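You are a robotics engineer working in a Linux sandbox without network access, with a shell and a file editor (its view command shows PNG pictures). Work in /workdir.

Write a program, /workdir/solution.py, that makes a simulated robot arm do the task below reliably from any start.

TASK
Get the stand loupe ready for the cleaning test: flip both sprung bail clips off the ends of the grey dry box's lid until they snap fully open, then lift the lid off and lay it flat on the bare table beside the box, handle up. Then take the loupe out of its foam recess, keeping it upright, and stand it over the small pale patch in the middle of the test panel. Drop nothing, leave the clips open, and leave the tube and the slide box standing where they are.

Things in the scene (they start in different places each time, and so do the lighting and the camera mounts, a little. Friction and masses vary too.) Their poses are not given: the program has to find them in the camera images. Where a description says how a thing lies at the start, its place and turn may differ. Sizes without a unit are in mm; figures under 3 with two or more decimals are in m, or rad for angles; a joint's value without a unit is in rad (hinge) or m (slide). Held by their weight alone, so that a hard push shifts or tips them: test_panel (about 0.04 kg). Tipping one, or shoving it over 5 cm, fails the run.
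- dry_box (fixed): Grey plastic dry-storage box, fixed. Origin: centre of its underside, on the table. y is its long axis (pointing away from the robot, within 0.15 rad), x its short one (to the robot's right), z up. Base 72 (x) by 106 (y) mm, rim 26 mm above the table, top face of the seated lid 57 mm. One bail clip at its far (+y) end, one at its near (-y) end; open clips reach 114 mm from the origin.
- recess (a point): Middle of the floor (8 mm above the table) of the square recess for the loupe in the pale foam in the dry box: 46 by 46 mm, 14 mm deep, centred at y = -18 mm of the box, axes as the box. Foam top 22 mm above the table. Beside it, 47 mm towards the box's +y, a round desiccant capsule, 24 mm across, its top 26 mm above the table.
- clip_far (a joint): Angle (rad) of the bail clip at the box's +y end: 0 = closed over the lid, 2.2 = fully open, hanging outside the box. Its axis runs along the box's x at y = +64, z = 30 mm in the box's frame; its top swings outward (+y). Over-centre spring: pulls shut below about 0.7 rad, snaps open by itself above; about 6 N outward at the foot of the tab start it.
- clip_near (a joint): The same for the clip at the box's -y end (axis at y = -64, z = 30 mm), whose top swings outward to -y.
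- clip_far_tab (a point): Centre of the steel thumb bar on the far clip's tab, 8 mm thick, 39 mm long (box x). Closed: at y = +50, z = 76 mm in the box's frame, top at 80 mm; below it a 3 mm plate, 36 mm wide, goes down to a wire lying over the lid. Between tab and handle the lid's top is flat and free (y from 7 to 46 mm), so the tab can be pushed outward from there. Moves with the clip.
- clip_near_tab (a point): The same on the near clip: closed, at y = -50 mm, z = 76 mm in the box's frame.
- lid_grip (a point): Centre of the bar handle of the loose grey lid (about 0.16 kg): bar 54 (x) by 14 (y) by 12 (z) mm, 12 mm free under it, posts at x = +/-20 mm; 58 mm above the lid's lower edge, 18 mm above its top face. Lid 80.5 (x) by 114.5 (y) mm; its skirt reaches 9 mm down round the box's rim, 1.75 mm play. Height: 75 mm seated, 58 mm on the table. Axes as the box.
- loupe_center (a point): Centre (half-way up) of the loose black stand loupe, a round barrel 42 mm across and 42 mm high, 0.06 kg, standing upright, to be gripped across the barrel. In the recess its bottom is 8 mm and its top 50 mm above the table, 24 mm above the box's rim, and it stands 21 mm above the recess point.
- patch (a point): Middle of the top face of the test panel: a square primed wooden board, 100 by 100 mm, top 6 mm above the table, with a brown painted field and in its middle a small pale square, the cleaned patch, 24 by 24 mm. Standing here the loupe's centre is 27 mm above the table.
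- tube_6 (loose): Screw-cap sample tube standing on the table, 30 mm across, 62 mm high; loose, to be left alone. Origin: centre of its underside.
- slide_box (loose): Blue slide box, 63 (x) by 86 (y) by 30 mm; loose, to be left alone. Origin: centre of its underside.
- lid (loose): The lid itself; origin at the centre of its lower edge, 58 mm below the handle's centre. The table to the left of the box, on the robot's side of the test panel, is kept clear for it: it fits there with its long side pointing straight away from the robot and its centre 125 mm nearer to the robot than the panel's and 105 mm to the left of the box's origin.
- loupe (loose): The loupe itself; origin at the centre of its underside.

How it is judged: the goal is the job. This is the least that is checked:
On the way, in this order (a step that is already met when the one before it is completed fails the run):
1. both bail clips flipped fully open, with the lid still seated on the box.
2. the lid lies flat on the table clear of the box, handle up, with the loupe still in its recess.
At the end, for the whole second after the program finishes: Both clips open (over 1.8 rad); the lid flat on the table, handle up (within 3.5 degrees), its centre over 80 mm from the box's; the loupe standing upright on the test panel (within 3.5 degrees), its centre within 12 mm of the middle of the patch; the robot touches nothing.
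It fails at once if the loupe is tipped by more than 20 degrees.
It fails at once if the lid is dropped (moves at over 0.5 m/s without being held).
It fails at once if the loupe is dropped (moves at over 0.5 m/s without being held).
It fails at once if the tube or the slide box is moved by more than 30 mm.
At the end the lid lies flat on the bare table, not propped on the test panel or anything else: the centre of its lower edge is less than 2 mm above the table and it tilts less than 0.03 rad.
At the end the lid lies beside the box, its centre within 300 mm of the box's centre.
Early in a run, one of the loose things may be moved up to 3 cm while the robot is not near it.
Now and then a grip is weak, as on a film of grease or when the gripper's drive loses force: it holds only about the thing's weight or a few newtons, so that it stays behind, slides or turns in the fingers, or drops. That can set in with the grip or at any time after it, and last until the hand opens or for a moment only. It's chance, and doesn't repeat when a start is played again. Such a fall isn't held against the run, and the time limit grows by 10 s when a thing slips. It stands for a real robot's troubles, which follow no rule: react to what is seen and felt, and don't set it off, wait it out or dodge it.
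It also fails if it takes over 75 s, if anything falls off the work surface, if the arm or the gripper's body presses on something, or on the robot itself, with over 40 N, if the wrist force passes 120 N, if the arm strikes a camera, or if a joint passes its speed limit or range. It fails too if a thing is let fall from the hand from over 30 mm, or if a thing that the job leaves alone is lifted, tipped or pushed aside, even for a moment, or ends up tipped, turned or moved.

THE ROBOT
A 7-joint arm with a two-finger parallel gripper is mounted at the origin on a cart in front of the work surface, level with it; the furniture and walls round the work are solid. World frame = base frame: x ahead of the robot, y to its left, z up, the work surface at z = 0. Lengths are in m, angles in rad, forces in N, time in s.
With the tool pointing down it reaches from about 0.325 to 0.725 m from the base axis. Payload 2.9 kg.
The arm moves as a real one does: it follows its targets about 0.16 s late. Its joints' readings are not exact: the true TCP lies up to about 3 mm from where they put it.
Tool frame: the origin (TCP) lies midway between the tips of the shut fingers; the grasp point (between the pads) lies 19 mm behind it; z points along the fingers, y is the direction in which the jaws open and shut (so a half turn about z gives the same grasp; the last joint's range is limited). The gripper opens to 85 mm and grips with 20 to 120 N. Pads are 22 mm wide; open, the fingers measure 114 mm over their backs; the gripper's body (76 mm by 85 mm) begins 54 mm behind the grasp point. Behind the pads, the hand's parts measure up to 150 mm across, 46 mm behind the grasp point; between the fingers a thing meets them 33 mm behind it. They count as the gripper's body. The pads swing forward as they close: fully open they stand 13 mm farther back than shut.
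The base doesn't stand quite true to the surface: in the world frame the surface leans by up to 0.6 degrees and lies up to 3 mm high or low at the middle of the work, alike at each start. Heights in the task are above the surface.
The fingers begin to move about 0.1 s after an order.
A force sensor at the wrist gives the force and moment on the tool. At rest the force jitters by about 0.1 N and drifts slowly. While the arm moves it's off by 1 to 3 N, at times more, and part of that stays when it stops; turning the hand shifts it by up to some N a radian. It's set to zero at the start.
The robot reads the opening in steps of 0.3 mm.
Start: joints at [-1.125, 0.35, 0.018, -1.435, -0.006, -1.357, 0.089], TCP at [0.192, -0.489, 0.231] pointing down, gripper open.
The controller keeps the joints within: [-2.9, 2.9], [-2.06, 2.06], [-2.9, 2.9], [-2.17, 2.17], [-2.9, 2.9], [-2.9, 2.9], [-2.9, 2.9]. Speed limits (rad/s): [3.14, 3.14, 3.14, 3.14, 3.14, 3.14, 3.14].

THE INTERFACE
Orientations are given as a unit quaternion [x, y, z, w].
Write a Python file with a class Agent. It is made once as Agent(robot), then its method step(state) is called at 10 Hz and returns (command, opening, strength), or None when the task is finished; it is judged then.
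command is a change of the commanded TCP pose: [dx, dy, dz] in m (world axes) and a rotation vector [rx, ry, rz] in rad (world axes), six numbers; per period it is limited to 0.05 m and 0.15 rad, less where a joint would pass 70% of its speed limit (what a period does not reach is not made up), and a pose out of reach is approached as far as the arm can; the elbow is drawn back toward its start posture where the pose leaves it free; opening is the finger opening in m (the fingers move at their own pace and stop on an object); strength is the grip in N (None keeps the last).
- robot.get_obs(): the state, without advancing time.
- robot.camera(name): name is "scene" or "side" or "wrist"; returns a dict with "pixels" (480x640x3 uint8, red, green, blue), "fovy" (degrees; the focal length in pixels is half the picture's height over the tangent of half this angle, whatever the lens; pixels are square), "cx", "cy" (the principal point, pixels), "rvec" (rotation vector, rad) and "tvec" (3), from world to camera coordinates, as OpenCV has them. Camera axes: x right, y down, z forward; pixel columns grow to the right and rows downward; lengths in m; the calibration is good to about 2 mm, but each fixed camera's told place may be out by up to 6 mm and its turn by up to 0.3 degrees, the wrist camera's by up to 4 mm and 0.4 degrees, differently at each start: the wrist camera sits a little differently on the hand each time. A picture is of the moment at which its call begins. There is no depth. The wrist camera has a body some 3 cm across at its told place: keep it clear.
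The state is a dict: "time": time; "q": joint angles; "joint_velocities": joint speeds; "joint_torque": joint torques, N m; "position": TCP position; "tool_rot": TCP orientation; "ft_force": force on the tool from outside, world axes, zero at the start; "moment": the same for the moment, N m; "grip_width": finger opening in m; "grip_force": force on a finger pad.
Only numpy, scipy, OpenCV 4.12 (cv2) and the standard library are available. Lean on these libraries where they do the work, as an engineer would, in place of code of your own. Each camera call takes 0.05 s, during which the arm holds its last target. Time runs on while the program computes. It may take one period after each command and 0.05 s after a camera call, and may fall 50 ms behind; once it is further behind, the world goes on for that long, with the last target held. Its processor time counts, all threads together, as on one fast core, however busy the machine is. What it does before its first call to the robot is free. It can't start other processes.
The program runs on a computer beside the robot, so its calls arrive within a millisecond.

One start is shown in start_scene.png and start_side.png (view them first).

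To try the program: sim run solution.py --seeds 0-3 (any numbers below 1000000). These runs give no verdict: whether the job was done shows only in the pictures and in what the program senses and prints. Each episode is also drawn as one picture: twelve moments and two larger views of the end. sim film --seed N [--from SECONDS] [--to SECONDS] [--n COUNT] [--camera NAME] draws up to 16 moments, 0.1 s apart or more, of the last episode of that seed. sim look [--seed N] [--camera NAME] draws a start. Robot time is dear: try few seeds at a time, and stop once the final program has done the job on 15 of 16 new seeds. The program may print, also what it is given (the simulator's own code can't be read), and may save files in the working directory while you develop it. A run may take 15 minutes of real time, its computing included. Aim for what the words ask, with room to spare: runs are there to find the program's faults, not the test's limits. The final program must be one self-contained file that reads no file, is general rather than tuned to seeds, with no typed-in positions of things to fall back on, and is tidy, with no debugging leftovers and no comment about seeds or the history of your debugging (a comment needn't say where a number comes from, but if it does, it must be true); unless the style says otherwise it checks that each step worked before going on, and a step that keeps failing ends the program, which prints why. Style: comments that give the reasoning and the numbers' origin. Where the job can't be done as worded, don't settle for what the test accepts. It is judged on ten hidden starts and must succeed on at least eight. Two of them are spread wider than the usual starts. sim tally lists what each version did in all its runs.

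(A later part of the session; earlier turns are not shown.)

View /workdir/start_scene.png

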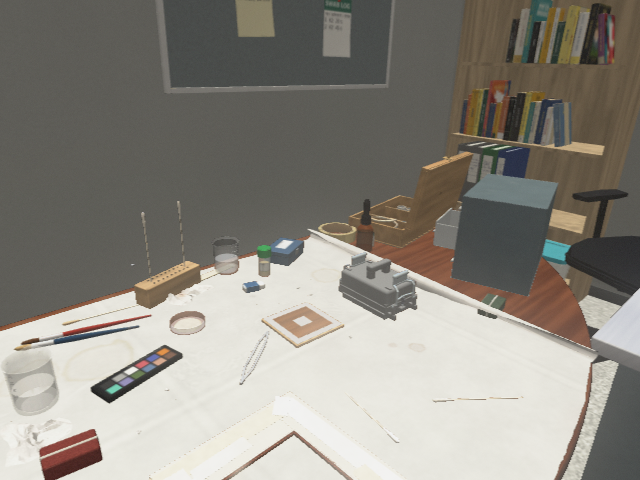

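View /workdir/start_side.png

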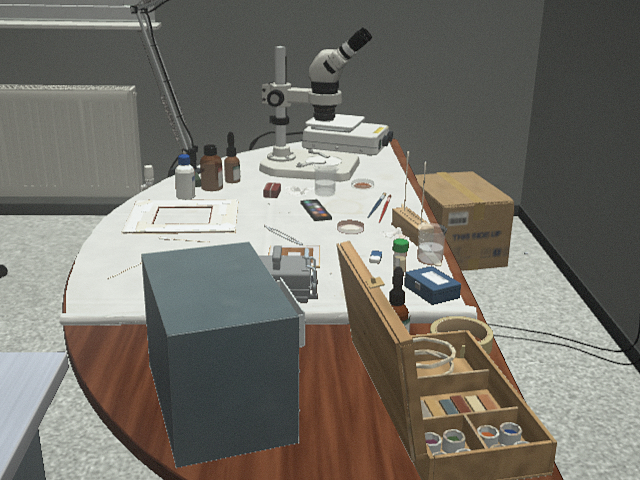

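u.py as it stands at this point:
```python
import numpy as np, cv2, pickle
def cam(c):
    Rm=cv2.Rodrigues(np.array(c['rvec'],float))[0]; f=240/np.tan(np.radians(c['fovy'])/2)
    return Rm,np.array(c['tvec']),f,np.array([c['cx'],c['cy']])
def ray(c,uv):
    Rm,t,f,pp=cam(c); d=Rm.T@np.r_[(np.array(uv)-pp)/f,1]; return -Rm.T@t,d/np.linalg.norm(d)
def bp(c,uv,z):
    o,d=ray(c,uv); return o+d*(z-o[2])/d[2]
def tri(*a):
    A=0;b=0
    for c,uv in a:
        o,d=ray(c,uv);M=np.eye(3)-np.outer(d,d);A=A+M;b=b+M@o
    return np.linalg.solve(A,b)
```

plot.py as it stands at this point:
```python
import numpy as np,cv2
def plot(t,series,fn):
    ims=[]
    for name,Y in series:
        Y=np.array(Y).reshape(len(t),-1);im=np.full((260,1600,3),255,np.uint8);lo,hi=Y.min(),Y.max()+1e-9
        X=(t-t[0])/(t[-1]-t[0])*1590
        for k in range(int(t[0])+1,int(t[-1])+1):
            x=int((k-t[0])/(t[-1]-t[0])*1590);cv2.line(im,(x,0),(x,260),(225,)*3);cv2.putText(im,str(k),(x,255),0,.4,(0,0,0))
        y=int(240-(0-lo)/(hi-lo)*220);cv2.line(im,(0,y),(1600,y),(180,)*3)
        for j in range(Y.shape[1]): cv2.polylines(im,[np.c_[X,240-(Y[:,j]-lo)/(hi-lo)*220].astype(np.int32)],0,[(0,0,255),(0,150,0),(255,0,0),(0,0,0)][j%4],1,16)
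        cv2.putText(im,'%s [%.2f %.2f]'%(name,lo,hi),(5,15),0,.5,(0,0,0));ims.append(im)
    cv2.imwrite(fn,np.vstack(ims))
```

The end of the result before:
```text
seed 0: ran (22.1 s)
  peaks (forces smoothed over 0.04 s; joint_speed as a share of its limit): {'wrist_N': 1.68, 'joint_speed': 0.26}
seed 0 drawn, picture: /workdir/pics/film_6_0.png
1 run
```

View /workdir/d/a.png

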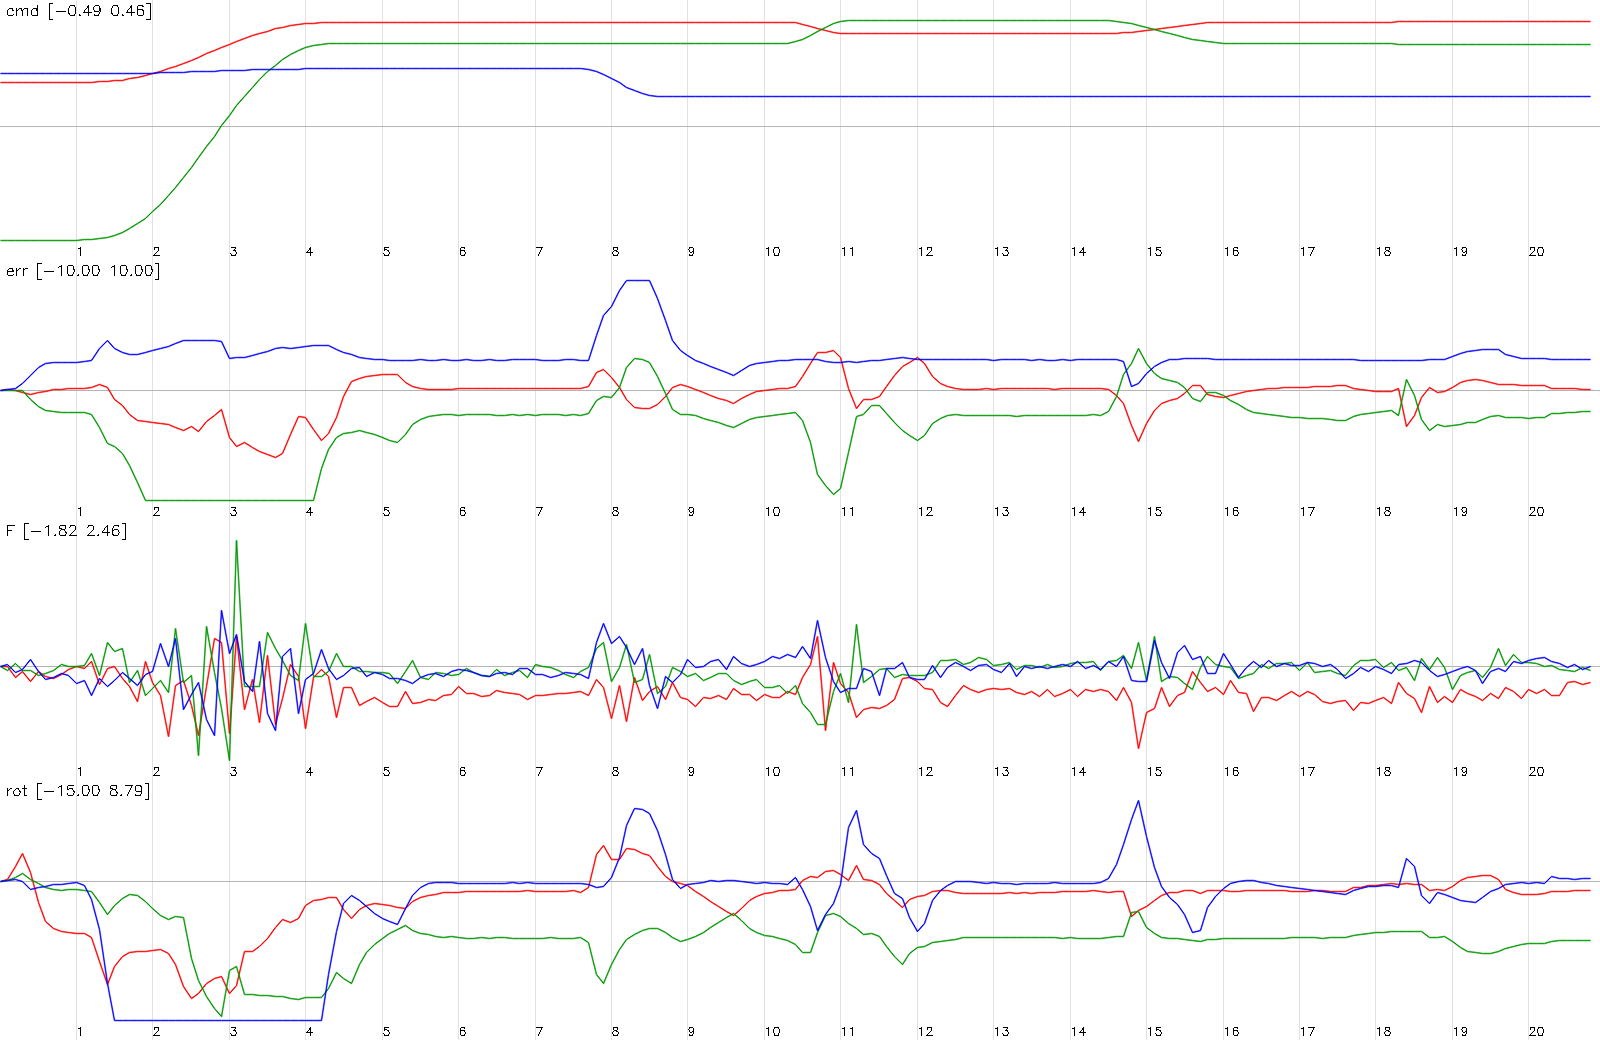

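```bash
cd /workdir; cat >> u.py <<'E'
def rect(c,z,ctr,half,res):
    Rm,t,f,pp=cam(c);K=np.array([[f,0,pp[0]],[0,f,pp[1]],[0,0,1]]);n=int(2*half/res)
    A=np.array([[res,0,ctr[0]-half],[0,-res,ctr[1]+half],[0,0,z],[0,0,1]])
    return cv2.warpPerspective(c['pixels'][:,:,::-1],K@np.c_[Rm,t]@A,(n,n),flags=cv2.WARP_INVERSE_MAP|cv2.INTER_CUBIC)
E
python3 -c "
from u import *
d=pickle.load(open('d/p1_68154.pkl','rb'));e=pickle.load(open('d/p1_64138.pkl','rb'))
o=[]
for c,z,ct in[(e[2],.055,(.465,.37)),(e[3],.055,(.465,.37)),(e[4],.055,(.465,.37)),(d[3],.055,(.45,.37)),(d[4],.055,(.45,.37)),(e[5],.006,(.47,.49))]:
  im=cv2.convertScaleAbs(rect(c,z,ct,.08,.00025),alpha=1.7)
  for k in range(0,640,40): im[k,::4]=(0,255,255);im[::4,k]=(0,255,255)
  o.append(im)
cv2.imwrite('d/a.png',np.vstack([np.hstack(o[:3]),np.hstack(o[3:])]))
"
```

View /workdir/d/a.png

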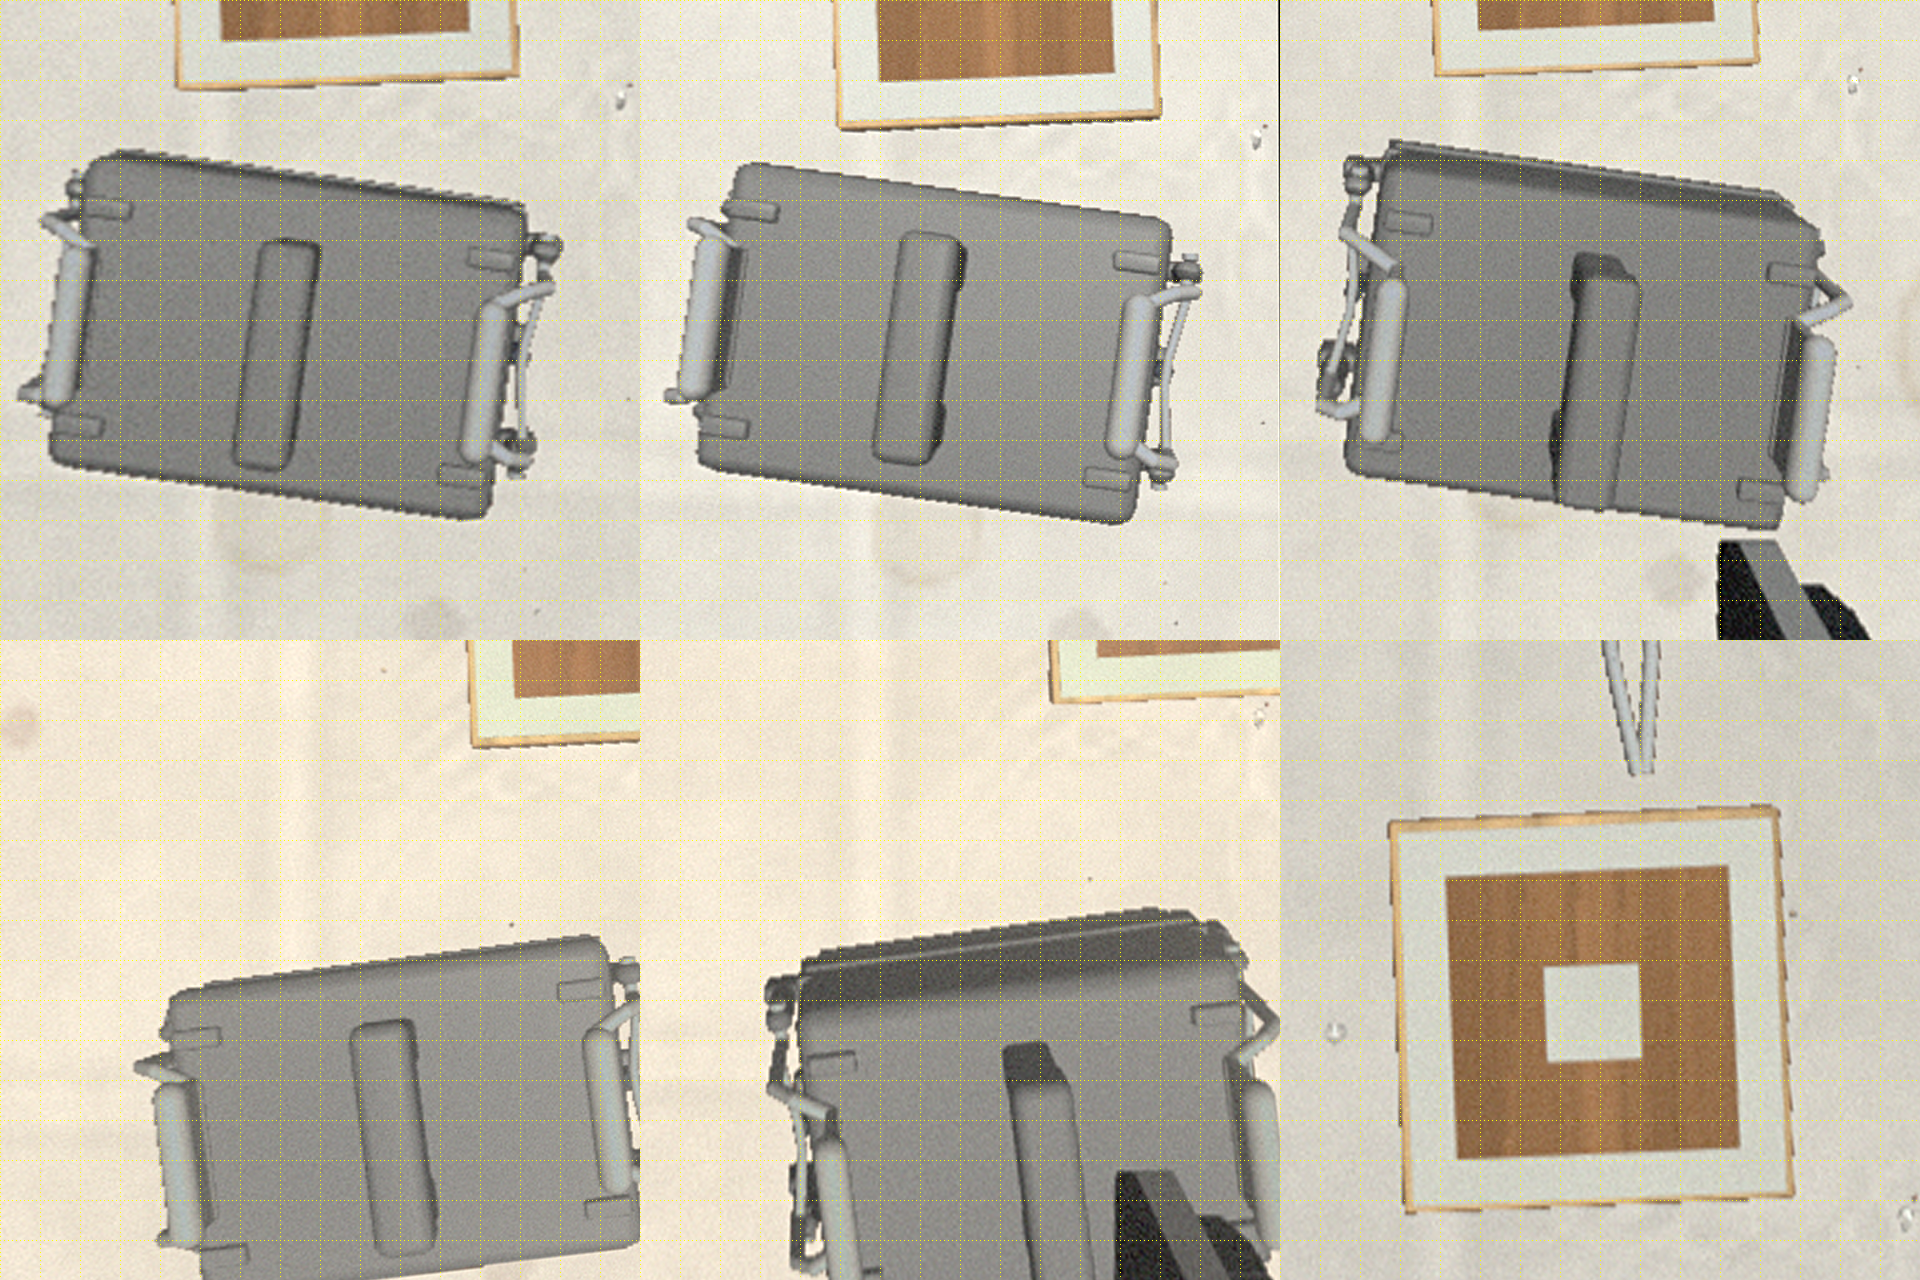

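```bash
cd /workdir; cat > solution.py <<'E'
import cv2
import numpy as np
from scipy.optimize import least_squares
from scipy.spatial.transform import Rotation

cv2.setNumThreads(1)
DT = 0.1
LID_TOP_HALF = np.array([0.056, 0.039])

def rot2(a):
    return np.array([[np.cos(a), -np.sin(a)], [np.sin(a), np.cos(a)]])

def down(yaw):
    return Rotation.from_euler("xz", [np.pi, yaw])

class Failure(Exception):
    pass

class View:
    def __init__(self, shot, shift=np.zeros(3)):
        self.rgb = cv2.GaussianBlur(shot["pixels"], (3, 3), 0).astype(np.float32)
        f = self.rgb.shape[0] / 2 / np.tan(np.radians(shot["fovy"]) / 2)
        self.K = np.array([[f, 0, shot["cx"]], [0, f, shot["cy"]], [0, 0, 1]])
        self.R = Rotation.from_rotvec(shot["rvec"]).as_matrix()
        self.eye = -self.R.T @ shot["tvec"] + shift
        r, g, b = cv2.split(self.rgb)
        hi, lo = np.maximum(np.maximum(r, g), b), np.minimum(np.minimum(r, g), b)
        neutral = hi - lo < 0.2 * hi + 4
        self.tone = g / np.percentile(g[neutral][::16], 75)
        self.grey = neutral & (self.tone < 0.78) & (self.tone > 0.2)
        self.brown = (r - b > 0.33 * r + 4) & (r > 1.15 * g)

    def project(self, pts):
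        q = (pts - self.eye) @ (self.K @ self.R).T
        return q[..., :2] / q[..., 2:]

    def onto(self, px, z):
        px = np.reshape(px, (-1, 2))
        rays = np.c_[px, np.ones(len(px))] @ np.linalg.inv(self.K @ self.R).T
        return (self.eye + rays * (z - self.eye[2]) / rays[:, 2:])[:, :2]

    def plan(self, image, z, corner, step, n):
        A = np.array([[step, 0, corner[0]], [0, step, corner[1]], [0, 0, z]])
        A[:, 2] -= self.eye
        return cv2.warpPerspective(image.astype(np.float32), self.K @ self.R @ A, (n, n),
                                   flags=cv2.WARP_INVERSE_MAP | cv2.INTER_LINEAR)

def find_panel(view):
    mask = cv2.morphologyEx(view.brown.astype(np.uint8), cv2.MORPH_OPEN, np.ones((3, 3)))
    contours, tree = cv2.findContours(mask, cv2.RETR_CCOMP, cv2.CHAIN_APPROX_NONE)
    for i, hole in enumerate(contours):
        parent = tree[0, i, 3]
        if parent < 0 or len(hole) < 15:
            continue
        c, size, _ = cv2.minAreaRect(np.float32(view.onto(hole, 0.006)))
        C, Size, ang = cv2.minAreaRect(np.float32(view.onto(contours[parent], 0.006)))
        if np.allclose(size, 0.024, atol=0.008) and np.allclose(Size, 0.072, atol=0.012) and np.allclose(c, C, atol=0.008):
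            return np.array(c)
    return None

def search_lid(view, z, near, yaws, reach=0.2):
    step = 0.0025
    corner = near - reach
    plan = view.plan(view.grey, z, corner, step, int(2 * reach / step))
    grid = np.stack(np.meshgrid(*[np.arange(-34, 35) * step] * 2), -1)
    best = (-1,)
    for yaw in yaws:
        d = (np.abs(grid @ rot2(yaw)) - LID_TOP_HALF).max(-1)
        inside, ring = d < 0, (d > 0) & (d < 0.012)
        score = cv2.filter2D(plan, -1, np.float32(inside / inside.sum() - ring / ring.sum()), borderType=cv2.BORDER_CONSTANT)
        _, top, _, at = cv2.minMaxLoc(score)
        if top > best[0]:
            best = (top, corner + step * np.array(at), yaw)
    return best

def fit_lid(view, z, xy, yaw):
    mask = cv2.morphologyEx(view.grey.astype(np.uint8), cv2.MORPH_OPEN, np.ones((5, 5)))
    contours, _ = cv2.findContours(mask, cv2.RETR_EXTERNAL, cv2.CHAIN_APPROX_NONE)
    pts = view.onto(np.vstack(contours), z)
    p = np.r_[xy, yaw, 1]
    def gap(p, pts):
        return (np.abs((pts - p[:2]) @ rot2(p[2])) - p[3] * LID_TOP_HALF).max(1)
    for band in (0.007, 0.003):
        across = np.abs((pts - p[:2]) @ rot2(p[2]))[:, 1]
        use = pts[(np.abs(gap(p, pts)) < band) & (across > 0.028)]
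        p = least_squares(gap, p, args=(use,), loss="cauchy", f_scale=0.0005, x_scale=[1, 1, 20, 20]).x
    print("   fit", p.round(4), len(use), np.median(np.abs(gap(p, use))).round(5))
    return p[:2], p[2]

class Agent:
    def __init__(self, robot):
        self.robot = robot
        self.opening, self.strength = 0.085, 40
        self.mount = np.zeros(2)
        self.table = 0.0
        self.script = self.job()

    def step(self, state):
        self.state = state
        try:
            return next(self.script), self.opening, self.strength
        except StopIteration:
            return None
        except Failure as why:
            print("Stopped:", why)
            return None

    @property
    def tcp(self):
        return self.state["position"] - [0, 0, self.table]

    def command(self, pos, rot=None):
        rot = self.rot if rot is None else rot
        delta = np.r_[pos - self.pos, (rot * self.rot.inv()).as_rotvec()]
        self.pos, self.rot = np.array(pos), rot
        return delta

    def wait(self, t):
        forces = []
        for _ in range(round(t / DT)):
            yield np.zeros(6)
            forces.append(self.state["ft_force"])
        return np.mean(forces[-3:], axis=0)

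    def move(self, xy, z, yaw=None, t=None):
        p0, r0 = self.pos, self.rot
        way = np.r_[xy, z] - p0
        turn = np.zeros(3) if yaw is None else (down(yaw) * r0.inv()).as_rotvec()
        d, a = np.linalg.norm(way), np.linalg.norm(turn)
        t = max(t or 0, np.sqrt(5.77 * d / 0.5), 1.875 * d / 0.47, 1.875 * a / 1.4, DT)
        for u in np.linspace(0, 1, int(np.ceil(t / DT)) + 1)[1:]:
            s = u**3 * (10 - 15 * u + 6 * u * u)
            yield self.command(p0 + s * way, Rotation.from_rotvec(s * turn) * r0)

    def settle(self, tol=0.001, limit=1.5):
        calm = 0
        for _ in range(round(limit / DT)):
            yield np.zeros(6)
            calm = calm + 1 if np.linalg.norm(self.tcp - self.pos) < tol else 0
            if calm >= 3:
                return

    def touch(self, floor, force, speed=0.012):
        zero = yield from self.wait(0.3)
        while self.pos[2] > floor:
            yield self.command(self.pos - [0, 0, speed * DT])
            if self.state["ft_force"][2] - zero[2] > force:
                z = self.tcp[2]
                yield self.command(np.r_[self.pos[:2], z])
                return z
        return None

    def look(self, xy, yaw, z=0.14):
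        yield from self.move(xy - rot2(yaw) @ self.lens, z, yaw)
        yield from self.wait(0.3)
        return View(self.robot.camera("wrist"), np.r_[rot2(yaw) @ self.mount, -self.table])

    def see_lid(self, xy, yaw, hand, z=0.057):
        view = yield from self.look(xy, hand)
        s, xy, yaw = search_lid(view, z - 0.003, xy, yaw + np.linspace(-0.1, 0.1, 5), 0.11)
        print("lid", s, xy, yaw, "panel", find_panel(view))
        return (view, *fit_lid(view, z - 0.003, xy, yaw))

    def job(self):
        Q = np.pi / 2
        yield from self.wait(0.7)
        patch = find_panel(View(self.robot.camera("scene")))
        eye = View(self.robot.camera("wrist")).eye
        yield from self.wait(0.1)
        self.pos, self.rot = self.tcp, Rotation.from_quat(self.state["tool_rot"])
        self.lens = self.rot.inv().apply(eye - self.pos)[:2] * [1, -1]
        print("patch", patch)
        guess = patch - [0, 0.11]
        view = yield from self.look(guess, Q, 0.25)
        s, box, yaw = search_lid(view, 0.054, guess, np.linspace(-0.3, 0.3, 13))
        print(s, box, yaw)
        h0, h1 = yaw + Q, yaw
        _, a, ya = yield from self.see_lid(box, yaw, h0)
        self.opening = 0
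        _, b, yb = yield from self.see_lid(a, ya, h1)
        self.mount = np.linalg.solve(rot2(h0) - rot2(h1), b - a)
        box, yaw = b + rot2(h1) @ self.mount, (ya + yb) / 2
        print("mount", self.mount, "box", box, yaw)
        ax = rot2(yaw)[:, 0]
        for side in (1, -1):
            yield from self.move(box + side * 0.0265 * ax, 0.097, yaw)
            yield from self.move(box + side * 0.0265 * ax, 0.066, t=0.9)
            if side == 1:
                z = yield from self.touch(0.045, 2.0)
                print("touch", z)
                self.table += z - 0.057
                self.pos[2] -= z - 0.057
                yield from self.move(self.pos[:2], 0.066)
            yield from self.move(box + side * 0.080 * ax, 0.067, t=1.5)
            yield from self.move(self.pos[:2], 0.097)
        view, lid, lyaw = yield from self.see_lid(box, yaw, yaw + Q)
        patch = find_panel(view)
        spot = np.array([patch[0] - 0.13, box[1] + 0.105])
        self.opening = 0.045
        yield from self.move(lid, 0.095, lyaw + Q)
        yield from self.move(lid, 0.062, t=0.9)
        yield from self.settle()
        self.opening = 0
        yield from self.wait(0.8)
        self.robot.camera("wrist")
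        yield from self.move(lid, 0.112, t=1.2)
        yield from self.wait(0.3)
        self.robot.camera("wrist")
        yield from self.move(spot, 0.112, Q)
        yield from self.move(spot, 0.053)
        print("lid down", (yield from self.touch(0.035, 2.5)))
        self.robot.camera("wrist")
        self.opening = 0.045
        yield from self.wait(0.6)
        yield from self.move(spot, 0.09)
        self.opening = 0.085
        view, lid, lyaw = yield from self.see_lid(spot, 0, Q, 0.04)
        print("spot", spot)
        loupe = box - 0.018 * ax
        view = yield from self.look(loupe, yaw, 0.12)
        patch = find_panel(view)
        print(patch)
        self.opening = 0.064
        yield from self.move(loupe, 0.065)
        yield from self.move(loupe, 0.027, t=1)
        yield from self.settle()
        self.opening = 0
        yield from self.wait(0.8)
        self.robot.camera("wrist")
        yield from self.move(loupe, 0.065, t=1.2)
        yield from self.wait(0.3)
        self.robot.camera("wrist")
        yield from self.move(patch, 0.065)
        yield from self.move(patch, 0.032)
        print("loupe down", (yield from self.touch(0.015, 2.0)))
        self.robot.camera("wrist")
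        self.opening = 0.07
        yield from self.wait(0.6)
        yield from self.move(patch, 0.08)
        view = yield from self.look(patch, yaw, 0.12)
E
cat > tail.py <<'E'

import pickle as _pk
_Base = Agent
class _Spy:
    def __init__(s, r): s.r=r; s.shots=[]; s.t=0
    def get_obs(s): return s.r.get_obs()
    def camera(s, n):
        c=s.r.camera(n); s.shots.append(dict(c,name=n,t=s.t,st=s.a.state,mount=np.array(s.a.mount),table=s.a.table)); return c
class Agent(_Base):
    def __init__(s, r):
        s.spy=_Spy(r); s.spy.a=s; s.L=[]; super().__init__(s.spy)
    def step(s, st):
        s.spy.t=st['time']
        try: out=super().step(st)
        except Exception:
            import traceback; print(traceback.format_exc()); out=None
        p=getattr(s,'pos',None); p=st['position'] if p is None else p
        s.L.append(np.r_[st['time'],p,s.tcp,st['ft_force'],st['grip_width'],st['grip_force'],st['moment'],st['q']])
        if out is None:
            s.spy.camera('scene'); s.spy.camera('side')
            k=int(abs(s.spy.shots[0]['tvec'][0])*1e5); print('log',k,'t',st['time'])
            _pk.dump((np.array(s.L),s.spy.shots),open('d/r_%d.pkl'%k,'wb'))
        return out
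E
cat > go.sh <<'E'
cat solution.py $2 tail.py > dev.py; sim run dev.py --seeds $1
E
cat > show.py <<'E'
import sys,pickle
from plot import *
L,S=pickle.load(open('d/r_%s.pkl'%sys.argv[1],'rb'))
plot(L[:,0],[('z',np.clip(L[:,[3,6]],0,.15)),('err',np.clip((L[:,4:7]-np.array([np.interp(L[:,0]-.26,L[:,0],L[:,i]) for i in(1,2,3)]).T)*1e3,-6,6)),('F',L[:,7:10]),('Fz',np.clip(L[:,9],-3,3)),('grip',L[:,10:12]*[1e3,1])],'d/a.png')
if len(sys.argv)>2: S=[s for s in S if float(sys.argv[2])<=s['t']<=float(sys.argv[3])]
if len(S)>16: S=[S[i] for i in np.linspace(0,len(S)-1,16).astype(int)]
im=[cv2.putText(cv2.resize(cv2.convertScaleAbs(s['pixels'][:,:,::-1],alpha=1.5 if s['name']=='wrist' else 1),(480,360),interpolation=cv2.INTER_AREA),'%.1f'%s['t'],(5,20),0,.7,(0,0,255),2) for s in S]
while len(im)%4: im.append(im[0]*0)
cv2.imwrite('d/b.png',np.vstack([np.hstack(im[i:i+4]) for i in range(0,len(im),4)]))
E
sh go.sh 0; python3 show.py 63632
```

View /workdir/d/a.png

View /workdir/d/b.png

```text
seed 0: ran (2.3 s)
  peaks (forces smoothed over 0.04 s; joint_speed as a share of its limit): {'wrist_N': 0.03, 'joint_speed': 0.0}
  printed:
    patch None
    Traceback (most recent call last):
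      File "/workdir/dev.py", line 254, in step
        try: out=super().step(st)
                 ~~~~~~~~~~~~^^^^
      File "/workdir/dev.py", line 101, in step
        return next(self.script), self.opening, self.strength
               ~~~~^^^^^^^^^^^^^
      File "/workdir/dev.py", line 173, in job
        guess = patch - [0, 0.11]
                ~~~~~~^~~~~~~~~~~
    TypeError: unsupported operand type(s) for -: 'NoneType' and 'list'
    
    log 63632 t 0.9
seed 0 drawn, picture: /workdir/pics/film_7_0.png
1 run
Traceback (most recent call last):
  File "/workdir/show.py", line 4, in <module>
    plot(L[:,0],[('z',np.clip(L[:,[3,6]],0,.15)),('err',np.clip((L[:,4:7]-np.array([np.interp(L[:,0]-.26,L[:,0],L[:,i]) for i in(1,2,3)]).T)*1e3,-6,6)),('F',L[:,7:10]),('Fz',np.clip(L[:,9],-3,3)),('grip',L[:,10:12]*[1e3,1])],'d/a.png')
    ~~~~^^^^^^^^^^^^^^^^^^^^^^^^^^^^^^^^^^^^^^^^^^^^^^^^^^^^^^^^^^^^^^^^^^^^^^^^^^^^^^^^^^^^^^^^^^^^^^^^^^^^^^^^^^^^^^^^^^^^^^^^^^^^^^^^^^^^^^^^^^^^^^^^^^^^^^^^^^^^^^^^^^^^^^^^^^^^^^^^^^^^^^^^^^^^^^^^^^^^^^^^^^^^^^^^^^^^^^^^^^^^^^^^^^^
  File "/workdir/plot.py", line 9, in plot
    y=int(240-(0-lo)/(hi-lo)*220);cv2.line(im,(0,y),(1600,y),(180,)*3)
                                  ~~~~~~~~^^^^^^^^^^^^^^^^^^^^^^^^^^^^
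cv2.error: OpenCV(4.12.0) :-1: error: (-5:Bad argument) in function 'line'
> Overload resolution failed:
>  - Can't parse 'pt1'. Sequence item with index 1 has a wrong type
>  - Can't parse 'pt1'. Sequence item with index 1 has a wrong type
```

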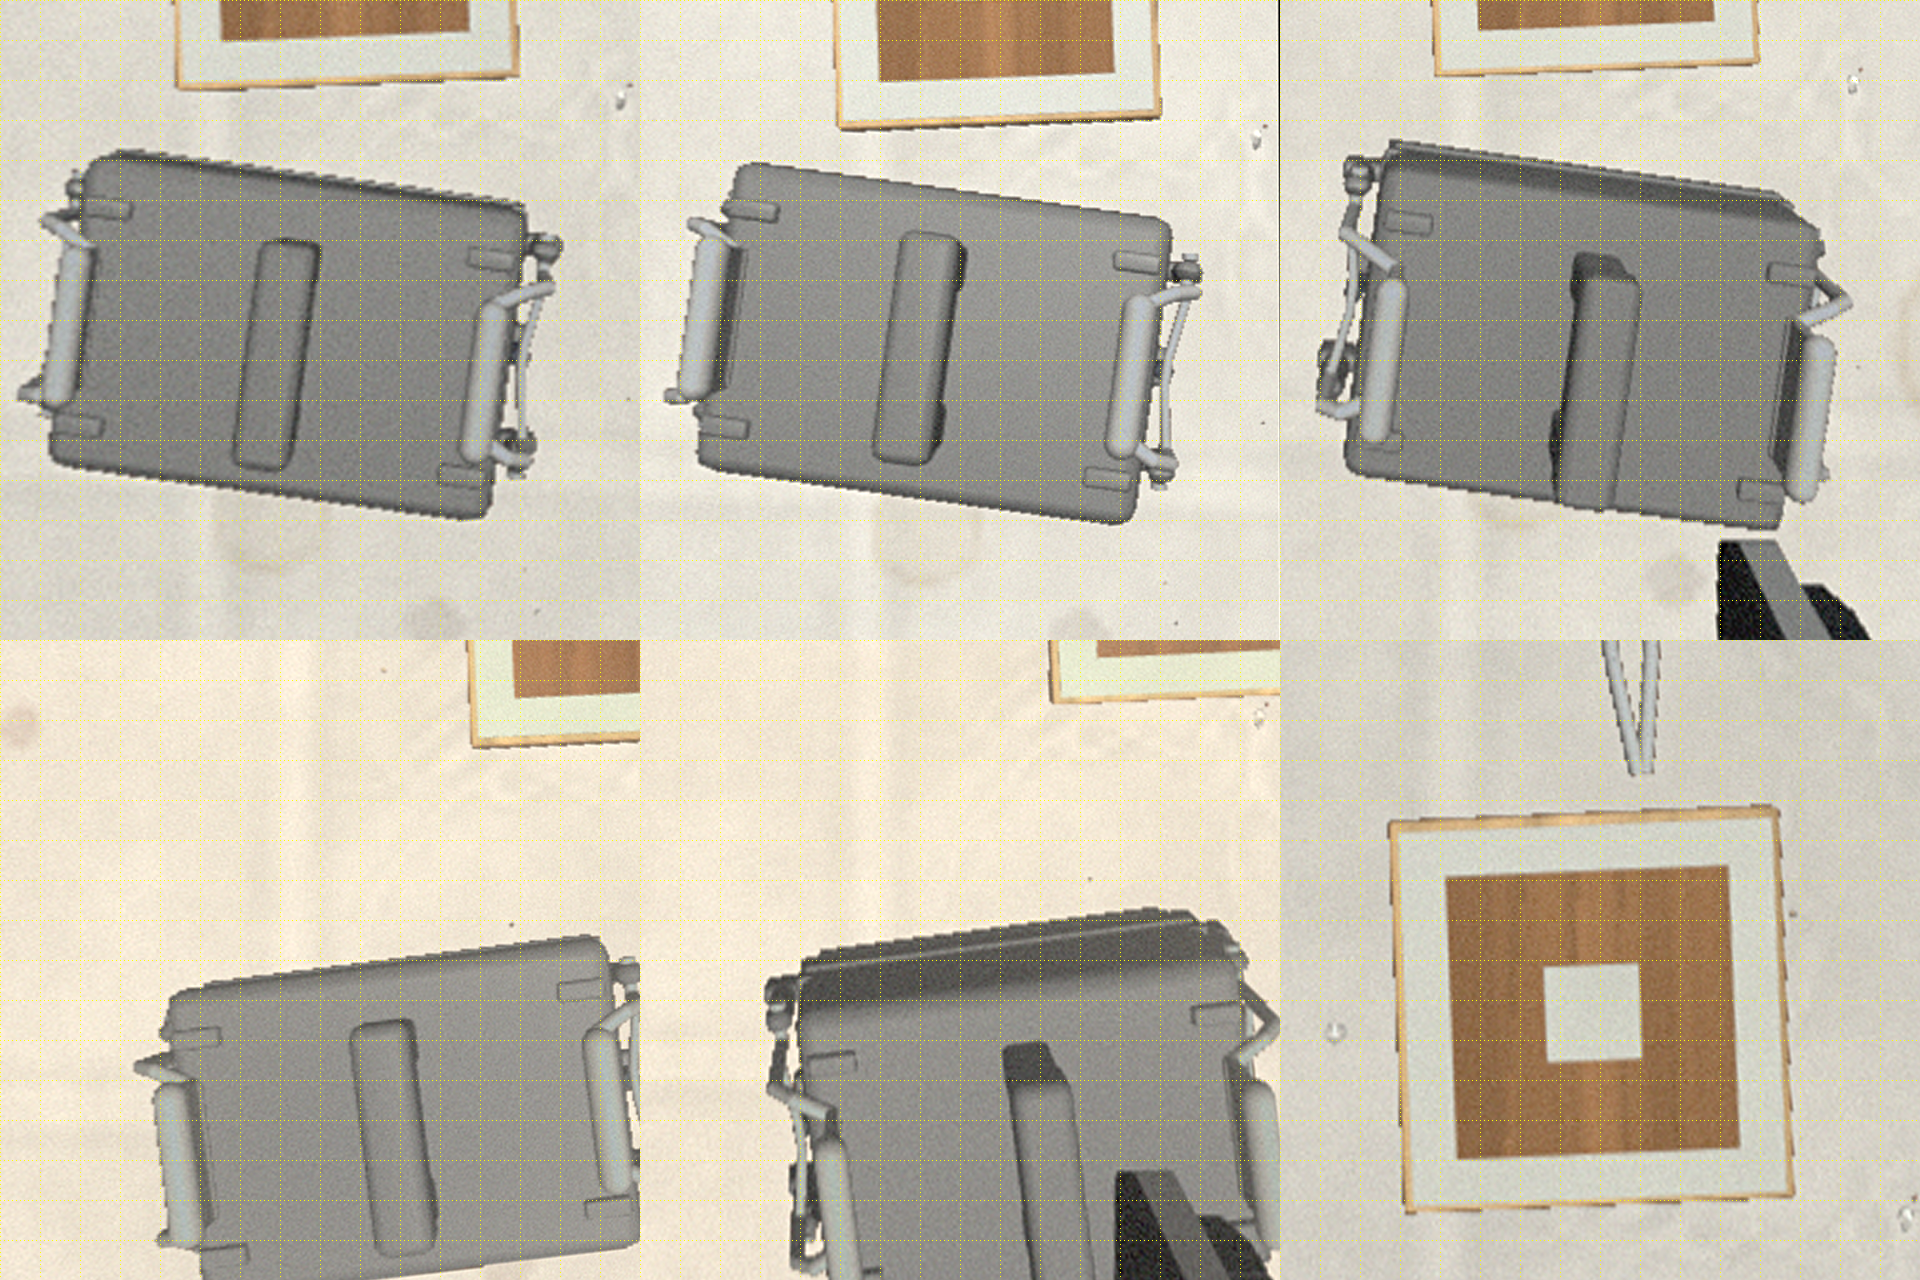

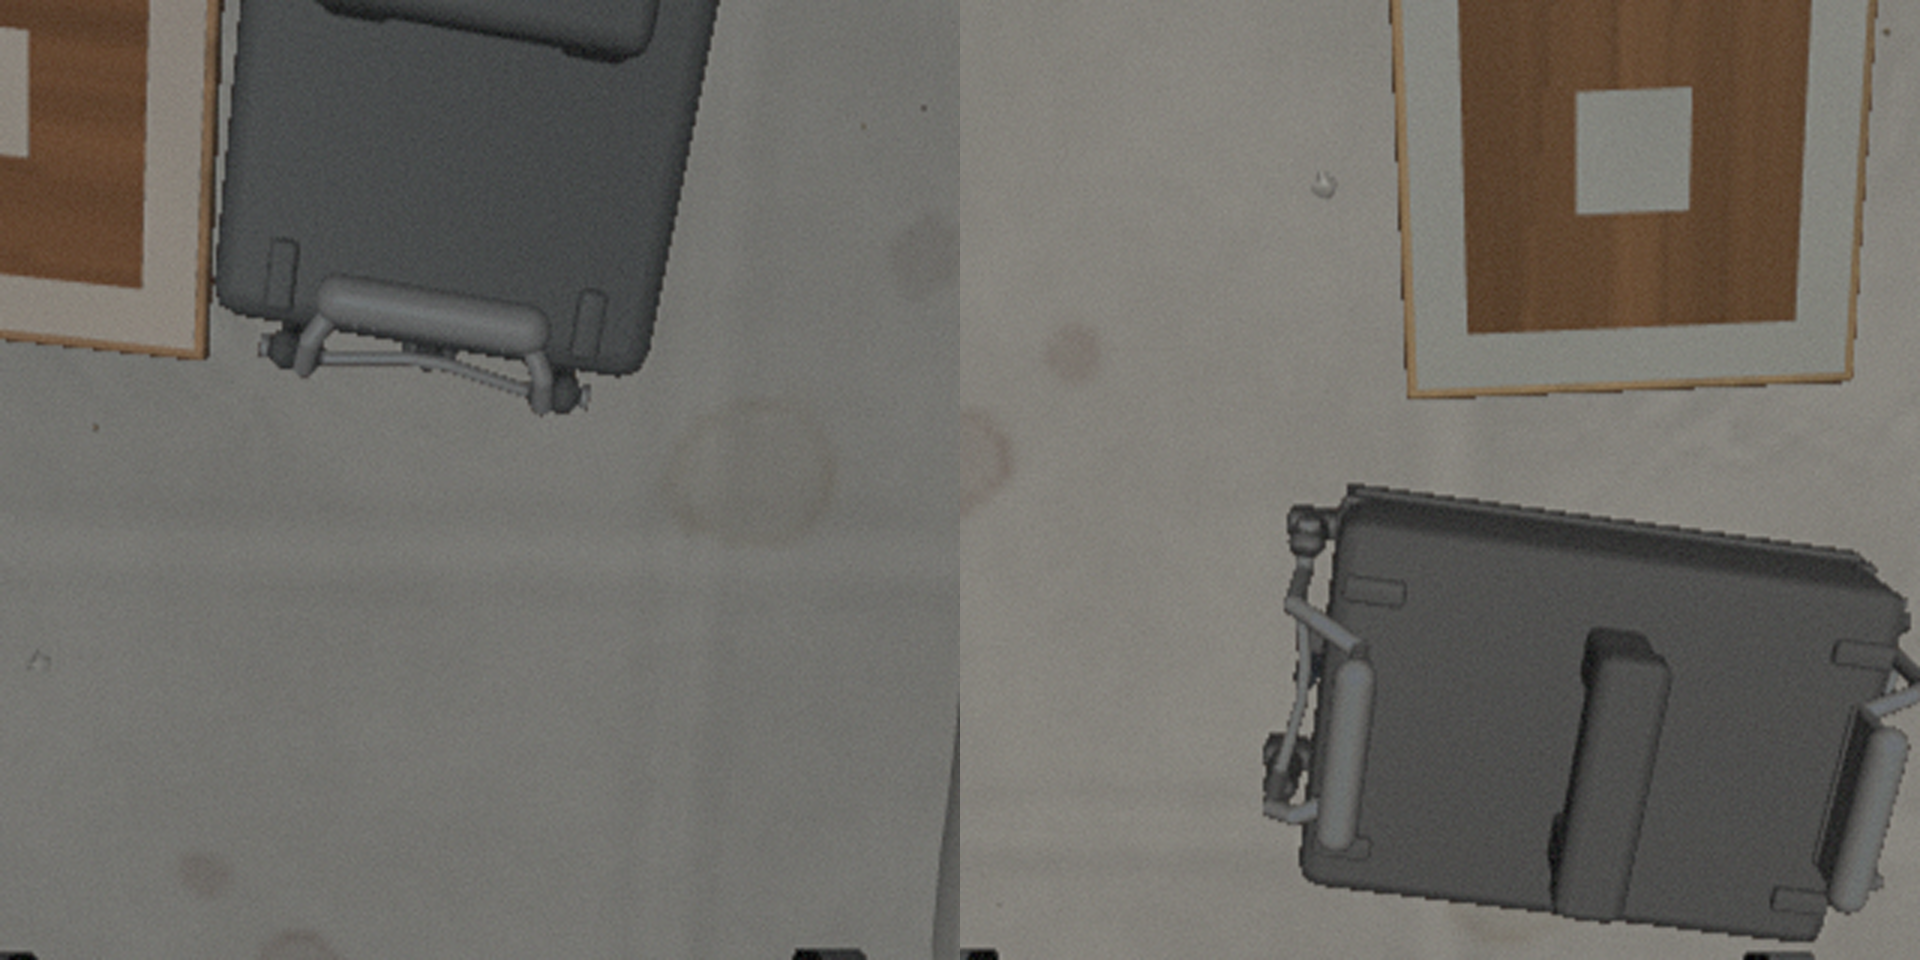

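```bash
cd /workdir; python3 - <<'E'
s=open('solution.py').read()
a=s.index('def find_panel');b=s.index('def search_lid')
s=s[:a]+'''def find_panel(view, near=None):
    step, reach = (0.003, 0.85) if near is None else (0.001, 0.11)
    corner = (np.zeros(2) if near is None else near) - reach
    plan = view.plan(view.brown, 0.006, corner, step, int(2 * reach / step))
    n = round(0.046 / step)
    grid = np.stack(np.meshgrid(*[np.arange(-n, n + 1) * step] * 2), -1)
    best = (-1,)
    for yaw in np.arange(0, np.pi / 2, np.pi / (16 if near is None else 48)):
        d = np.abs(grid @ rot2(yaw)).max(-1)
        t = np.clip((0.012 - np.abs(d - 0.024)) / step + 0.5, 0, 1)
        _, top, _, at = cv2.minMaxLoc(cv2.matchTemplate(plan, np.float32(t), cv2.TM_CCOEFF_NORMED))
        if top > best[0]:
            best = (top, corner + step * (np.array(at) + n), yaw)
    print("   panel", best)
    return best[1]

'''+s[b:]
s=s.replace("self.brown = (r - b > 0.33 * r + 4) & (r > 1.15 * g)","self.brown = (r - b) / (r + 10)").replace('find_panel(view)','find_panel(view, patch)').replace(', "panel", find_panel(view, patch)','')
open('solution.py','w').write(s)
E
sed -i 's/y=int(240-(0-lo)\/(hi-lo)\*220)/y=int(np.clip(240-(0-lo)\/(hi-lo)*220,-5,300))/' plot.py
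python3 -c "
from solution import *
import glob,pickle,time
for f in glob.glob('d/p1*'):
  d=pickle.load(open(f,'rb'));t=time.time();p=find_panel(View(d[0]));print(time.time()-t)
  for k in (2,4):
    t=time.time();v=View(d[k]);find_panel(v,p);r=search_lid(v,.054,p-[0,.11],np.linspace(-.3,.3,13));print(r);fit_lid(v,.054,*r[1:]);print(time.time()-t)
"
```

```text
   panel (1.0, array([0.176, 0.797]), np.float64(0.0))
0.05368924140930176
   panel (1.0, array([0.187, 0.831]), np.float64(0.06544984694978735))
(0.20426872372627258, array([0.2435, 0.587 ]), np.float64(-0.05000000000000002))
   fit [ 0.1646  0.5059 -0.4054  3.2893] 12 0.00043
0.06373929977416992
   panel (0.0, array([0.112, 0.733]), np.float64(0.0))
(0.0, array([-0.024,  0.487]), np.float64(-0.3))
   fit [-0.024  0.487 -0.3    1.   ] 0 nan
0.056791067123413086
   panel (0.9824303984642029, array([0.212, 0.779]), np.float64(0.0))
0.03771615028381348
   panel (1.0, array([0.213, 0.832]), np.float64(0.0))
(0.19716596603393555, array([0.242 , 0.5865]), np.float64(0.0))
   fit [ 0.2377  0.574  -0.3688  0.9576] 15 0.00048
0.061086416244506836
   panel (0.0, array([0.148, 0.715]), np.float64(0.0))
(0.0021379366517066956, array([0.2145, 0.469 ]), np.float64(-0.3))
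   fit [ 0.1904  0.4938 -0.6549  1.0769] 19 0.00033
0.05513644218444824
   panel (0.9690427184104919, array([0.509, 0.497]), np.float64(0.0))
0.03529834747314453
   panel (0.9653556942939758, array([0.53 , 0.487]), np.float64(0.06544984694978735))
(0.7373020052909851, array([0.4715, 0.3345]), np.float64(0.04999999999999999))
   fit [0.4704 0.3338 0.1281 1.0587] 326 6e-05
0.05670499801635742
   panel (0.9367691874504089, array([0.53 , 0.479]), np.float64(0.0))
(0.5861169099807739, array([0.4665, 0.3395]), np.float64(0.09999999999999998))
   fit [0.464  0.336  0.1264 1.0786] 271 0.00024
0.056705474853515625
numpy/_core/fromnumeric.py:3860: RuntimeWarning: Mean of empty slice.
  return _methods._mean(a, axis=axis, dtype=dtype,
numpy/_core/_methods.py:144: RuntimeWarning: invalid value encountered in scalar divide
  ret = ret.dtype.type(ret / rcount)
```

```bash
cd /workdir; python3 - <<'E'
s=open('solution.py').read()
s=s.replace("n = round(0.046 / step)","n = round(0.066 / step)")
s=s.replace("t = np.clip((0.012 - np.abs(d - 0.024)) / step + 0.5, 0, 1)","A, B, C = d < 0.012, (d >= 0.012) & (d < 0.036), (d >= 0.036) & (d < 0.046)\n        t = B / B.sum() - 0.4 * A / A.sum() - 0.6 * C / C.sum()")
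s=s.replace("cv2.matchTemplate(plan, np.float32(t), cv2.TM_CCOEFF_NORMED)","cv2.filter2D(plan, -1, np.float32(t))").replace("(np.array(at) + n)","np.array(at)").replace("(r - b) / (r + 10)","np.clip((r - b) / (r + 10), 0, 0.45)")
open('solution.py','w').write(s)
E
python3 -c "
from solution import *
import glob,pickle,time
for f in glob.glob('d/p1*'):
  d=pickle.load(open(f,'rb'));t=time.time();v=View(d[0]);p=find_panel(v);print(time.time()-t)
  cv2.circle(v.brown,v.project(np.r_[p,0]).astype(int),45,0.05,-1);find_panel(v)
  for k in (2,4):
    t=time.time();v=View(d[k]);find_panel(v,p);r=search_lid(v,.054,p-[0,.11],np.linspace(-.3,.3,13));print(r);fit_lid(v,.054,*r[1:]);print(time.time()-t)
d[0]['pixels']=cv2.imread('start_scene.png')[:,:,::-1].copy();find_panel(View(d[0]))
"
```

```text
   panel (0.29963237047195435, array([0.521, 0.488]), np.float64(0.0))
0.12087750434875488
   panel (0.13384723663330078, array([0.311, 0.17 ]), np.float64(0.19634954084936207))
   panel (0.31904885172843933, array([0.525, 0.475]), np.float64(1.4398966328953218))
(0.7371803522109985, array([0.516 , 0.3755]), np.float64(-0.15))
   fit [ 0.5131  0.3768 -0.1515  1.0212] 276 0.0002
0.1504521369934082
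   panel (0.32079529762268066, array([0.528, 0.471]), np.float64(1.4398966328953218))
(0.6609854102134705, array([0.546, 0.368]), np.float64(-0.15))
   fit [ 0.541   0.3708 -0.1512  1.0541] 358 0.00017
0.13719797134399414
   panel (0.2994000315666199, array([0.476, 0.5  ]), np.float64(0.0))
0.1080477237701416
   panel (0.13029801845550537, array([0.308, 0.188]), np.float64(0.19634954084936207))
   panel (0.3621658384799957, array([0.465, 0.479]), np.float64(0.0))
(0.8183702230453491, array([0.4585, 0.365 ]), np.float64(-0.15))
   fit [ 0.4591  0.3662 -0.1332  1.0331] 321 0.00022
0.13969826698303223
   panel (0.37238311767578125, array([0.47 , 0.476]), np.float64(0.0))
(0.7107445001602173, array([0.461, 0.365]), np.float64(-0.1))
   fit [ 0.4571  0.3663 -0.1356  1.0844] 420 0.0002
0.1315615177154541
   panel (0.2675098180770874, array([0.509, 0.497]), np.float64(0.0))
0.11205410957336426
   panel (0.11785320937633514, array([0.317, 0.179]), np.float64(0.19634954084936207))
   panel (0.2908027172088623, array([0.531, 0.487]), np.float64(0.06544984694978735))
(0.7373020052909851, array([0.4715, 0.3345]), np.float64(0.04999999999999999))
   fit [0.4704 0.3338 0.1281 1.0587] 326 6e-05
0.12392973899841309
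   panel (0.31421682238578796, array([0.53 , 0.479]), np.float64(0.0))
(0.5861169099807739, array([0.4665, 0.3395]), np.float64(0.09999999999999998))
   fit [0.464  0.336  0.1264 1.0786] 271 0.00024
0.12200236320495605
   panel (0.19852076470851898, array([0.467, 0.53 ]), np.float64(0.0))
```

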